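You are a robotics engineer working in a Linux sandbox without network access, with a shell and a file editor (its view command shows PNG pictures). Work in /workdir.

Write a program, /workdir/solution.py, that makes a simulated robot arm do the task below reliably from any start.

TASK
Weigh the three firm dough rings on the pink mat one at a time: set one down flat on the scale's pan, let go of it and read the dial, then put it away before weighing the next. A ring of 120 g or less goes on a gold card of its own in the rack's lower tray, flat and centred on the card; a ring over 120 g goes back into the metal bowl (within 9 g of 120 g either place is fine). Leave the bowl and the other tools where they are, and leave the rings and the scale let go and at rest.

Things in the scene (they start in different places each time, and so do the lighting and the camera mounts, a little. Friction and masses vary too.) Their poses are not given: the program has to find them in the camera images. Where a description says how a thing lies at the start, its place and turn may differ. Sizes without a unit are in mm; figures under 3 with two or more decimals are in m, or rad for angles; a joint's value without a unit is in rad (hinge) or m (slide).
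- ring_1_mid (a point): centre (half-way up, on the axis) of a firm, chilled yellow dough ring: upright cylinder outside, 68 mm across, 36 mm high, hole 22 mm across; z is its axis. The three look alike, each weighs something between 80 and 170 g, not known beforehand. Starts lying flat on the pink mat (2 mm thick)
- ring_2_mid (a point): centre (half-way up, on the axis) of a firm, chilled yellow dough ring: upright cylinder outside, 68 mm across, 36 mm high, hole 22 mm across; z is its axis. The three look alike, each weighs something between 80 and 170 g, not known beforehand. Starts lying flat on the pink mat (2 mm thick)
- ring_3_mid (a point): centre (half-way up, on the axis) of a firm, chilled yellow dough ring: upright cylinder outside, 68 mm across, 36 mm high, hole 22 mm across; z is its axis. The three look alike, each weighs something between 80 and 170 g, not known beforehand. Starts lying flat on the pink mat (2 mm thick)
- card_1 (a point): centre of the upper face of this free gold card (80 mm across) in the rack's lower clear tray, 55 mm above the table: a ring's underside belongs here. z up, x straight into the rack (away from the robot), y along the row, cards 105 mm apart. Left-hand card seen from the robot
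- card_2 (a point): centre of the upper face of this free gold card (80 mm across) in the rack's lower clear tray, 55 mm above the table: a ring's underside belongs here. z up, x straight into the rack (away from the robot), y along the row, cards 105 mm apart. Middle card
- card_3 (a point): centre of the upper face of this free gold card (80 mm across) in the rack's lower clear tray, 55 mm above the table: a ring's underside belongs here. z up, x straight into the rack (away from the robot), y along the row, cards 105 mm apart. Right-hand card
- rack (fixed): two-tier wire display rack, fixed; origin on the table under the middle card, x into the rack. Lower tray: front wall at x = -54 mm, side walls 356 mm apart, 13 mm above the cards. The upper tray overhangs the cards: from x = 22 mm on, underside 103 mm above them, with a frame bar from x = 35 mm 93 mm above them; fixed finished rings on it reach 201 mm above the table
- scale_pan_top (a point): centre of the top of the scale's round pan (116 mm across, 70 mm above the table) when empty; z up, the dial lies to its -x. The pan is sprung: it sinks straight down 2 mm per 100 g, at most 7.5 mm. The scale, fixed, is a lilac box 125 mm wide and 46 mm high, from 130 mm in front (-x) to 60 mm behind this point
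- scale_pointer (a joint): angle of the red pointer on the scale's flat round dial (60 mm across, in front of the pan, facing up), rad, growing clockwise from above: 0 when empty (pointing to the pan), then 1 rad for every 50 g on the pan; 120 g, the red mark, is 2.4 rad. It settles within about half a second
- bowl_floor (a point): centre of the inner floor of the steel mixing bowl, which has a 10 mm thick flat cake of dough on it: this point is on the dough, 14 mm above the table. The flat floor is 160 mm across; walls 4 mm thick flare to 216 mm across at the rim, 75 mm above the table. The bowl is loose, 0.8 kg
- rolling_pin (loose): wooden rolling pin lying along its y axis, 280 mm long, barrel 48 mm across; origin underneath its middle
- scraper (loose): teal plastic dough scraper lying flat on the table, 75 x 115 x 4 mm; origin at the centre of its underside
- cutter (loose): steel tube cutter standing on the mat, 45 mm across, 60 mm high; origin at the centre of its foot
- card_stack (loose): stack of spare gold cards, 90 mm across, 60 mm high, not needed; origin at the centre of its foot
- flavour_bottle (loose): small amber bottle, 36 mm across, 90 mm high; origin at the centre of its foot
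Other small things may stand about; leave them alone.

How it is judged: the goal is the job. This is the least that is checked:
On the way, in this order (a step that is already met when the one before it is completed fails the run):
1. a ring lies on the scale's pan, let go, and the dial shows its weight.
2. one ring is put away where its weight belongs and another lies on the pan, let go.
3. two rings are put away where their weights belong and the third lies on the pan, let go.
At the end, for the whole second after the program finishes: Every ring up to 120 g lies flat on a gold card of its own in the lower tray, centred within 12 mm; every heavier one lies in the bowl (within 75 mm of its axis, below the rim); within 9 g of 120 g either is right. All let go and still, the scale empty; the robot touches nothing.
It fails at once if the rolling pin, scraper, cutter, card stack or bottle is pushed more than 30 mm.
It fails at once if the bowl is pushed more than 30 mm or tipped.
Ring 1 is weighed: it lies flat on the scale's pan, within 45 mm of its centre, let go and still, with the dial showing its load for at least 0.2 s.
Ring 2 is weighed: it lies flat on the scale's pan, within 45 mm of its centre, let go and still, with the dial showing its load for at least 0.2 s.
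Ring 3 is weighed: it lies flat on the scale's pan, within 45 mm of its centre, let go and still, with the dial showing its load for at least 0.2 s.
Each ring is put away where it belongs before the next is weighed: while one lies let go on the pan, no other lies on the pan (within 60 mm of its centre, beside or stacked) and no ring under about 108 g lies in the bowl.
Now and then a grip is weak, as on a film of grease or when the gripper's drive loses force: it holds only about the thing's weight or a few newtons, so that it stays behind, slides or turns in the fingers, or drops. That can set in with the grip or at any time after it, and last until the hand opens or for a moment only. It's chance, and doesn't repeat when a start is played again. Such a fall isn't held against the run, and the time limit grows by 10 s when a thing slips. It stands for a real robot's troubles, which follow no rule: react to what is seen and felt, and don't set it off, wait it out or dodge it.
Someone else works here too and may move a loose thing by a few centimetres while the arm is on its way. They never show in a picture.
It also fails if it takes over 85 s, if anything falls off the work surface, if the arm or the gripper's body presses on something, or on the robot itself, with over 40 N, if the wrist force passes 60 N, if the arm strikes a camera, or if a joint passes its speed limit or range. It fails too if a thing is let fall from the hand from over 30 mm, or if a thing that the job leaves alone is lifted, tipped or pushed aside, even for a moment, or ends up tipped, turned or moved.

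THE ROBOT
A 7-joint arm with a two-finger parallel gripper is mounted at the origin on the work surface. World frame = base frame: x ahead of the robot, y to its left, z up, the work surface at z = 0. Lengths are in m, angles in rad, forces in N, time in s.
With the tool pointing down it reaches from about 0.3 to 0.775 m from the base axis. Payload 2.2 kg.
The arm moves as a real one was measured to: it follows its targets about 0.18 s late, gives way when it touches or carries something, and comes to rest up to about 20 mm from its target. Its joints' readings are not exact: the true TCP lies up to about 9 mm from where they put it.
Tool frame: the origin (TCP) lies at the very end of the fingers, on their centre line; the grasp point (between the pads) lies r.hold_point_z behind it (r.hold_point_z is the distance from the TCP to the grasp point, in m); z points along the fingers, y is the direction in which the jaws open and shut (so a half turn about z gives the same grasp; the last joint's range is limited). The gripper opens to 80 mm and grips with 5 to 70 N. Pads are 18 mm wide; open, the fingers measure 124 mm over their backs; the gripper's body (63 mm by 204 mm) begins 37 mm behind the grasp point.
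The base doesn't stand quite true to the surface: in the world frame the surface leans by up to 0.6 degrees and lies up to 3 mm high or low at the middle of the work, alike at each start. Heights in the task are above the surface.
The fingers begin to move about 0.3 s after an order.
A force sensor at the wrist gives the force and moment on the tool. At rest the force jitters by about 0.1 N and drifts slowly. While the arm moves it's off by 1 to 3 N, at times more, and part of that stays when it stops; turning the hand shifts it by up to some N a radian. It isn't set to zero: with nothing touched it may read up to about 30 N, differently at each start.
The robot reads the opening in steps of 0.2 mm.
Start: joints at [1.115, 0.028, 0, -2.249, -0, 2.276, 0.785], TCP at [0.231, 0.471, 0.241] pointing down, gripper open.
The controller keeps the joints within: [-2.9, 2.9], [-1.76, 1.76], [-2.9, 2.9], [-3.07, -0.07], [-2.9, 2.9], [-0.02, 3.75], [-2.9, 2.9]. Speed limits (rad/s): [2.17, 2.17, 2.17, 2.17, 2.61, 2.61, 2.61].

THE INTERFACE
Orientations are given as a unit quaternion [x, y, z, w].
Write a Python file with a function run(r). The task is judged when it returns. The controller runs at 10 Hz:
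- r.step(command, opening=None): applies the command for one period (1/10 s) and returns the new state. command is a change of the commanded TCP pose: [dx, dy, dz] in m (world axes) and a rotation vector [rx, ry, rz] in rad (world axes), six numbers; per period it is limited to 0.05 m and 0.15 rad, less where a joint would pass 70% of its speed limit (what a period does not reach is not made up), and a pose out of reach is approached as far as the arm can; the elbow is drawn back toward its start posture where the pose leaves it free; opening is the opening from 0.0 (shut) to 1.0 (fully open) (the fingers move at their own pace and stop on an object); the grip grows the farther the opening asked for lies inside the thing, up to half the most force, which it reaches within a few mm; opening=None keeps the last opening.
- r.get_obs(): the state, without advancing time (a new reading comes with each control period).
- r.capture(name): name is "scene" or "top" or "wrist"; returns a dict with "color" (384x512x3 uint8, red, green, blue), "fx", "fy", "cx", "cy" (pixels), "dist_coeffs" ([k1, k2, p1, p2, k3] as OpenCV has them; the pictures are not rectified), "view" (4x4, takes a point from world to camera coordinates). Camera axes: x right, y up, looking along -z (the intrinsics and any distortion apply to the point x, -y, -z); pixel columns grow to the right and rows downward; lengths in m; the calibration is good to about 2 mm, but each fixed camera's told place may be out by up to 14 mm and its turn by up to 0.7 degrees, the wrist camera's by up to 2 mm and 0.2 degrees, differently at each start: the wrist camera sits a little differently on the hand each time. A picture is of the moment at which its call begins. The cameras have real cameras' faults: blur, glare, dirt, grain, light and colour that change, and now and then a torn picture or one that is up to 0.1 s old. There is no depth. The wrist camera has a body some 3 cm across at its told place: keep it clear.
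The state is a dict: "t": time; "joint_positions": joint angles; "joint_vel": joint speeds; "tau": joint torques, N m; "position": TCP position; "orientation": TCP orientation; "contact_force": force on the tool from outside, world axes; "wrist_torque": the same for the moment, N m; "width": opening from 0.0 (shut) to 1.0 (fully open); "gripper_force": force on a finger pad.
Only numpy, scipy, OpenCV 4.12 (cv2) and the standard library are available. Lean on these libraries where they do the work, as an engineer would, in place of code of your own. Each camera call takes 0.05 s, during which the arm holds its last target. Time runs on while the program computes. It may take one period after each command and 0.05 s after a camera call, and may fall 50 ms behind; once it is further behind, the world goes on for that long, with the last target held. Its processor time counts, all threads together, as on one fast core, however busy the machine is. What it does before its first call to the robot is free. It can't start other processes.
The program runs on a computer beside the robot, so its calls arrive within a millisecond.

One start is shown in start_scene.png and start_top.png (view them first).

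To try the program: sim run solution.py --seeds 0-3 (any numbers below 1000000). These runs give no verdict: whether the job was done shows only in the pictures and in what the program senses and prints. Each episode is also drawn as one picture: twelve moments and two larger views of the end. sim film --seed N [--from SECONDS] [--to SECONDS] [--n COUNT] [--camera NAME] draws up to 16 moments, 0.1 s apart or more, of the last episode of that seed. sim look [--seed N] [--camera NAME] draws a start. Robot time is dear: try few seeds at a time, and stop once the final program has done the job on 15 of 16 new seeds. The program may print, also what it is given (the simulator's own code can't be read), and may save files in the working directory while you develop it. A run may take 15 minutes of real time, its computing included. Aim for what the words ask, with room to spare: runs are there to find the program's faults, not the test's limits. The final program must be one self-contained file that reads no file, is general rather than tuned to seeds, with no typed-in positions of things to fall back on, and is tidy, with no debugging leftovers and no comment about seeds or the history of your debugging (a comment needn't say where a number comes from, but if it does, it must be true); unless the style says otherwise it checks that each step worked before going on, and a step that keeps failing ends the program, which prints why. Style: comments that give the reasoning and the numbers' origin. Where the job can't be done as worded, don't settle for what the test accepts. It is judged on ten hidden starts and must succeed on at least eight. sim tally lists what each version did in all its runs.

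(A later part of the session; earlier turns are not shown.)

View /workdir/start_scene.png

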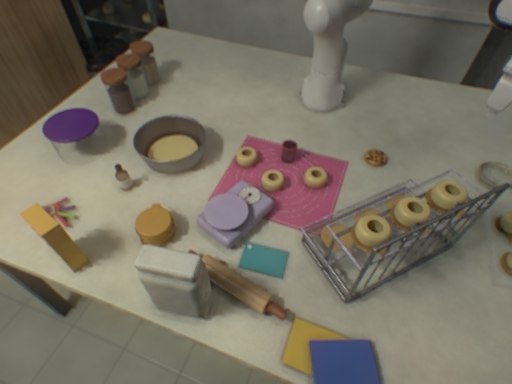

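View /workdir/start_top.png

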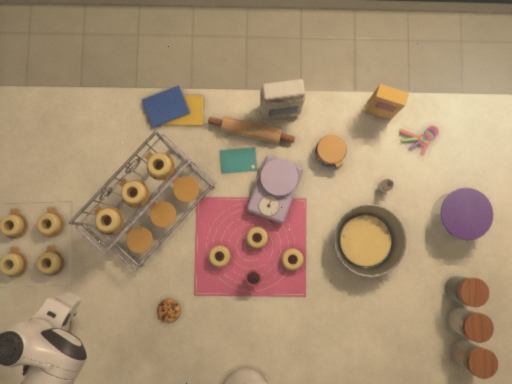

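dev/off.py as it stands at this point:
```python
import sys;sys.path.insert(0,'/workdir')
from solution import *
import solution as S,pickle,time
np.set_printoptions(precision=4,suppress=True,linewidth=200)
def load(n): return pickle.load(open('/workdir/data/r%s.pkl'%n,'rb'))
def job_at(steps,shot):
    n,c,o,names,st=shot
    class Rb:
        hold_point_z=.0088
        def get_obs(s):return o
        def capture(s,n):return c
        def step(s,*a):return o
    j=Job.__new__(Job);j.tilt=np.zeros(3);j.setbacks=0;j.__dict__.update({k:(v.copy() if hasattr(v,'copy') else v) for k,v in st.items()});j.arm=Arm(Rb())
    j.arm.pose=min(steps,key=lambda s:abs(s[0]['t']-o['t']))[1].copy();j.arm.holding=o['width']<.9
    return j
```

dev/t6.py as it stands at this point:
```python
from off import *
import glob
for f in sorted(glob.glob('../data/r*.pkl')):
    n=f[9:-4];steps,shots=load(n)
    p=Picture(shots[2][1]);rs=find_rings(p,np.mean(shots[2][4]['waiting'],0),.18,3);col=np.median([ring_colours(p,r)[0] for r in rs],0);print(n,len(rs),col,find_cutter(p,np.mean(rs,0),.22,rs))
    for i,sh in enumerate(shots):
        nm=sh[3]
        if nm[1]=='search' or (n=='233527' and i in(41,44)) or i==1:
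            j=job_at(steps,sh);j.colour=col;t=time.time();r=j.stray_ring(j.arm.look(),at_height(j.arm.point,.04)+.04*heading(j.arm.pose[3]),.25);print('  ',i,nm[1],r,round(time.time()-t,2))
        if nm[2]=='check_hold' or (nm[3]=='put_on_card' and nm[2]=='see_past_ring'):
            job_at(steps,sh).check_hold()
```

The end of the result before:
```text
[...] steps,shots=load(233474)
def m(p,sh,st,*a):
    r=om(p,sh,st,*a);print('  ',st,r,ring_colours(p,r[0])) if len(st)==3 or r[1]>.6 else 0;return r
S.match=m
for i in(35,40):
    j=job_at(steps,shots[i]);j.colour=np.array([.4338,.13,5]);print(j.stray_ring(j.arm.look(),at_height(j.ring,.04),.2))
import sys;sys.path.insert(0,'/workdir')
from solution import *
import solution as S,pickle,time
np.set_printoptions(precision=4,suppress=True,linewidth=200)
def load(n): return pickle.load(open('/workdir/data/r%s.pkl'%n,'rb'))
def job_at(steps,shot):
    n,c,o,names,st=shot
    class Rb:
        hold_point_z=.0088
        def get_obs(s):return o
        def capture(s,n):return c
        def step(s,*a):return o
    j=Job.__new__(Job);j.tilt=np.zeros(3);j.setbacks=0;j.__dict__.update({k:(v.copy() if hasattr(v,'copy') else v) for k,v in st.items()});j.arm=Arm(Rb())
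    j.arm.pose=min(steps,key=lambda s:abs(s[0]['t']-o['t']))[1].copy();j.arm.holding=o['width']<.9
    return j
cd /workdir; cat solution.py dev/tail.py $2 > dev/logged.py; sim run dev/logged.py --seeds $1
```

```bash
cd /workdir/dev && cat > t9.py <<'E'
from off import *
steps,shots=load(243215)
p=Picture(shots[2][1]);rs=find_rings(p,np.mean(shots[2][4]['waiting'],0),.18,3);col=np.median([ring_colours(p,r)[0] for r in rs],0)
om=S.match
def m(p,sh,st,*a):
    r=om(p,sh,st,*a)
    if len(st)==6 and r[1]>.55:
        o,h=ring_colours(p,r[0]);print('    ',r[0],round(r[1],2),'fac',round(RING.facing(p,r[0]),2),o-col,round(h,2))
    return r
S.match=m
for i in (5,6,7,8):
    j=job_at(steps,shots[i]);j.colour=col;print(i,shots[i][3][1]);t=time.time();print(j.stray_ring(j.arm.look(),at_height(j.arm.point,.04)+.04*heading(j.arm.pose[3]),.25),time.time()-t)
E
python3 t9.py; python3 t6.py 2>&1 | grep -v slide; cat tail.py; sim tally
```

```text
5 search
     [0.4684 0.0885 0.03   0.0413 0.614  0.    ] 0.59 fac 0.47 [ 0.0236  0.0306 -0.1832] -0.06
     [0.469  0.0886 0.0289 0.0397 0.5976 0.    ] 0.59 fac 0.49 [ 0.0233  0.0295 -0.1842] -0.06
     [0.4691 0.0886 0.0287 0.0292 0.5891 0.    ] 0.57 fac 0.5 [ 0.0249  0.0297 -0.179 ] -0.06
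     [0.4687 0.0887 0.0297 0.0282 0.6073 0.    ] 0.58 fac 0.48 [ 0.0231  0.0302 -0.1807] -0.06
     [ 0.4648  0.0886  0.0324  0.0623 -1.6012  0.    ] 0.88 fac 0.41 [ 0.007   0.0712 -0.2415] 0.13
     [0.4645 0.0886 0.0324 0.0158 1.5581 0.    ] 0.97 fac -0.43 [ 0.0039  0.0727 -0.2328] 0.15
     [ 0.4655  0.0887  0.0313 -0.0721  1.5988  0.    ] 0.77 fac -0.47 [ 0.0145  0.0664 -0.2327] 0.12
None 0.25302648544311523
6 search
     [0.4733 0.0828 0.0272 0.0485 0.4288 0.    ] 0.68 fac 0.55 [ 0.0282  0.0495 -0.2402] -0.06
     [0.4727 0.0828 0.0281 0.0588 0.4365 0.    ] 0.68 fac 0.55 [ 0.0282  0.0491 -0.2373] -0.06
     [0.4726 0.0829 0.0281 0.0441 0.4435 0.    ] 0.68 fac 0.54 [ 0.0283  0.0501 -0.2368] -0.06
     [ 0.4743  0.083   0.0235 -0.3035 -0.7366  0.    ] 0.64 fac 0.93 [ 0.0277  0.0468 -0.2715] 0.02
     [ 0.4703  0.0832  0.0293  0.0409 -1.5775  0.    ] 0.93 fac 0.52 [ 0.0192  0.079  -0.3387] 0.13
     [0.4716 0.0831 0.0274 0.0377 1.5751 0.    ] 1.0 fac -0.53 [ 0.0247  0.0794 -0.3264] 0.16
     [0.4704 0.0829 0.0292 0.0381 1.5738 0.    ] 0.98 fac -0.53 [ 0.0245  0.0806 -0.3293] 0.15
None 0.18693256378173828
7 search
     [ 0.4695  0.0837  0.0286  0.0986 -0.4208  0.    ] 0.6 fac 0.92 [ 0.0437  0.0215 -0.4538] -0.1
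     [ 0.473   0.085   0.03   -0.2393  0.8282  0.    ] 0.55 fac 0.39 [ 0.0408  0.0173 -0.382 ] -0.06
     [ 0.4748  0.0834  0.0255 -0.2656  0.8037  0.    ] 0.56 fac 0.41 [ 0.0427  0.0181 -0.3805] -0.06
     [ 0.4744  0.0835  0.0258 -0.2746  0.7649  0.    ] 0.6 fac 0.45 [ 0.0418  0.0193 -0.3905] -0.05
     [ 0.4693  0.0842  0.0301  0.0715 -0.4437  0.    ] 0.58 fac 0.93 [ 0.0425  0.0216 -0.4585] -0.1
     [0.4711 0.0849 0.0303 0.0634 1.6012 0.    ] 0.93 fac -0.38 [ 0.0296  0.0536 -0.4096] 0.07
     [ 0.4693  0.0867  0.0373 -0.2704  1.7766  0.    ] 0.58 fac -0.49 [ 0.0378  0.0281 -0.4355] 0.03
None 0.16908860206604004
8 search
     [0.4633 0.0862 0.02   0.1891 1.1915 0.    ] 0.98 fac 0.21 [-0.0073  0.038  -0.4023] -0.09
     [0.4636 0.0871 0.0187 0.1824 1.1944 0.    ] 0.97 fac 0.21 [-0.007   0.0371 -0.3957] -0.09
     [ 0.4616  0.0852  0.0219  0.0344 -1.5497  0.    ] 0.94 fac 0.21 [-0.0408  0.0607 -0.3202] 0.03
     [ 0.4618  0.0854  0.0216 -0.0322  1.5753  0.    ] 0.95 fac -0.19 [-0.0411  0.065  -0.3161] 0.04
(array([0.4633, 0.0862, 0.02  ]), array([0.1891, 1.1915, 0.    ])) 0.17243242263793945
229772 3 [0.369  0.0947 5.4615] [ 0.3696 -0.0076  0.0693]
   1 see None 0.18
233168 3 [0.3592 0.1393 4.8901] [ 0.3722 -0.0474  0.0668]
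   1 see (array([0.4903, 0.1155, 0.0151]), array([0., 0., 0.])) 0.2
233367 3 [0.4102 0.1151 4.7226] [0.339  0.0109 0.065 ]
   1 see None 0.04
233474 3 [0.436  0.1308 5.0893] [ 0.353  -0.0064  0.0639]
   1 see None 0.62
   6 search (array([0.5673, 0.002 , 0.0147]), array([0., 0., 0.])) 0.08
   18 search (array([0.4454, 0.0855, 0.0154]), array([0., 0., 0.])) 0.06
   35 search (array([0.5488, 0.2704, 0.0687]), array([0., 0., 0.])) 0.34
   40 search (array([0.5461, 0.2706, 0.0665]), array([0., 0., 0.])) 0.33
   41 search (array([0.5501, 0.2636, 0.0651]), array([0., 0., 0.])) 0.07
233527 3 [0.4076 0.0684 5.0059] [ 0.3961 -0.0218  0.0701]
   1 see None 0.04
   35 search (array([ 0.6619, -0.1087,  0.0782]), array([0., 0., 0.])) 0.2
   40 search (array([ 0.6622, -0.1087,  0.0778]), array([0., 0., 0.])) 0.2
   41 see None 0.17
   44 search None 0.6
   54 search (array([ 0.6623, -0.1086,  0.0779]), array([0., 0., 0.])) 0.21
237303 3 [0.4144 0.2239 4.6575] [ 0.3568 -0.0084  0.0666]
   1 see None 0.17
237332 3 [0.3443 0.0826 5.0504] [0.3509 0.019  0.0684]
   1 see None 0.19
237377 3 [0.411  0.0703 5.0049] [ 0.3957 -0.0218  0.0706]
   1 see None 0.05
237382 3 [0.4355 0.1308 5.0923] [ 0.3529 -0.0065  0.0639]
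   1 see None 0.63
238436 3 [0.4095 0.07   5.0043] [ 0.3959 -0.0218  0.0703]
   1 see None 0.04
   6 search (array([ 0.4728, -0.0918,  0.0156]), array([0., 0., 0.])) 0.18
   14 search (array([0.5283, 0.1802, 0.011 ]), array([0., 0., 0.])) 0.06
   18 search (array([0.528 , 0.1807, 0.0113]), array([0., 0., 0.])) 0.07
   22 search (array([0.5279, 0.1809, 0.0121]), array([0., 0., 0.])) 0.07
   26 search (array([0.5282, 0.1807, 0.0113]), array([0., 0., 0.])) 0.07
   30 search (array([0.5283, 0.1808, 0.011 ]), array([0., 0., 0.])) 0.07
239851 3 [0.4101 0.0702 5.0031] [ 0.3957 -0.0218  0.0706]
   1 see None 0.04
   10 search (array([0.5174, 0.1756, 0.0114]), array([0., 0., 0.])) 0.06
240965 3 [0.4145 0.2242 4.6578] [ 0.3568 -0.0084  0.0666]
   1 see None 0.17
   6 search (array([0.5748, 0.0406, 0.0109]), array([0., 0., 0.])) 0.08
   10 search (array([0.5809, 0.0382, 0.0138]), array([0., 0., 0.])) 0.22
   39 search (array([0.4842, 0.2552, 0.0111]), array([0., 0., 0.])) 0.06
241837 3 [0.4115 0.1162 4.7089] [0.339  0.0107 0.0652]
   1 see None 0.04
243215 3 [0.4131 0.1168 4.7072] [0.3389 0.0107 0.0656]
   1 see None 0.04
   5 search None 0.25
   6 search None 0.17
   7 search None 0.16
   8 search (array([0.4633, 0.0862, 0.02  ]), array([0.1891, 1.1915, 0.    ])) 0.18


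_run = run
def run(r):
    import pickle, time, traceback
    np.set_printoptions(precision=4, suppress=True, linewidth=200)
    steps, shots = [], []
    import sys
    class W:
        hold_point_z = r.hold_point_z
        o = None
        def get_obs(s):
            s.o = r.get_obs(); return s.o
        def step(s, c, op=None):
            arm = sys._getframe(1).f_locals['self']
            op = INJECT(arm, op, sys._getframe(1)) if 'INJECT' in globals() else op
            s.o = r.step(c, op)
            f = sys._getframe(2); names = []
            while f and len(names) < 3: names.append(f.f_code.co_name); f = f.f_back
            steps.append((s.o, arm.pose.copy(), arm.bias.copy(), op, names)); return s.o
        def capture(s, n):
            c = r.capture(n)
            f = sys._getframe(1); names = []; job = None
            while f:
                names.append(f.f_code.co_name); x = f.f_locals.get('self')
                if isinstance(x, Job): job = x
                f = f.f_back
            shots.append((n, c, s.o, names[:5], {k: (list(v) if isinstance(v, list) else v) for k, v in vars(job).items() if k not in ('arm', 'next_step')})); return c
    try: _run(W())
    except Exception: print(traceback.format_exc())
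    finally:
        name = '/workdir/data/r%d.pkl' % (time.time() * 10 % 1e6); print(name)
        pickle.dump((steps, shots), open(name, 'wb'))
version 1, dev/probe0.py: 1 runs, on seeds 0; peak wrist force 0 N, highest fall 0 mm, largest shift of a thing to be left alone 0 mm
version 2, dev/probe1.py: 1 runs, on seeds 0; peak wrist force 1 N, highest fall 0 mm, largest shift of a thing to be left alone 0 mm
version 3, dev/logged.py: 1 runs, on seeds 0; peak wrist force 4 N, highest fall 2 mm, largest shift of a thing to be left alone 0 mm
version 4, dev/logged.py: 4 runs, on seeds 1-4; peak wrist force 47 N, highest fall 0 mm, largest shift of a thing to be left alone 0 mm
version 5, dev/logged.py: 4 runs, on seeds 2,4-6; peak wrist force 6 N, highest fall 1 mm, largest shift of a thing to be left alone 0 mm
version 6, dev/logged.py: 1 runs, on seeds 4; peak wrist force 15 N, highest fall 70 mm, largest shift of a thing to be left alone 0 mm
version 7, dev/logged.py: 1 runs, on seeds 4; peak wrist force 4 N, highest fall 75 mm, largest shift of a thing to be left alone 0 mm
version 8, dev/logged.py: 1 runs, on seeds 5; peak wrist force 8 N, highest fall 54 mm, largest shift of a thing to be left alone 0 mm
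version 9, dev/logged.py: 1 runs, on seeds 1; peak wrist force 12 N, highest fall 0 mm, largest shift of a thing to be left alone 0 mm
version 10, dev/logged.py: 1 runs, on seeds 1; peak wrist force 7 N, highest fall 6 mm, largest shift of a thing to be left alone 0 mm
version 11, dev/logged.py: 1 runs, on seeds 1; peak wrist force 7 N, highest fall 0 mm, largest shift of a thing to be left alone 0 mm
The program as it stands hasn't run.
```

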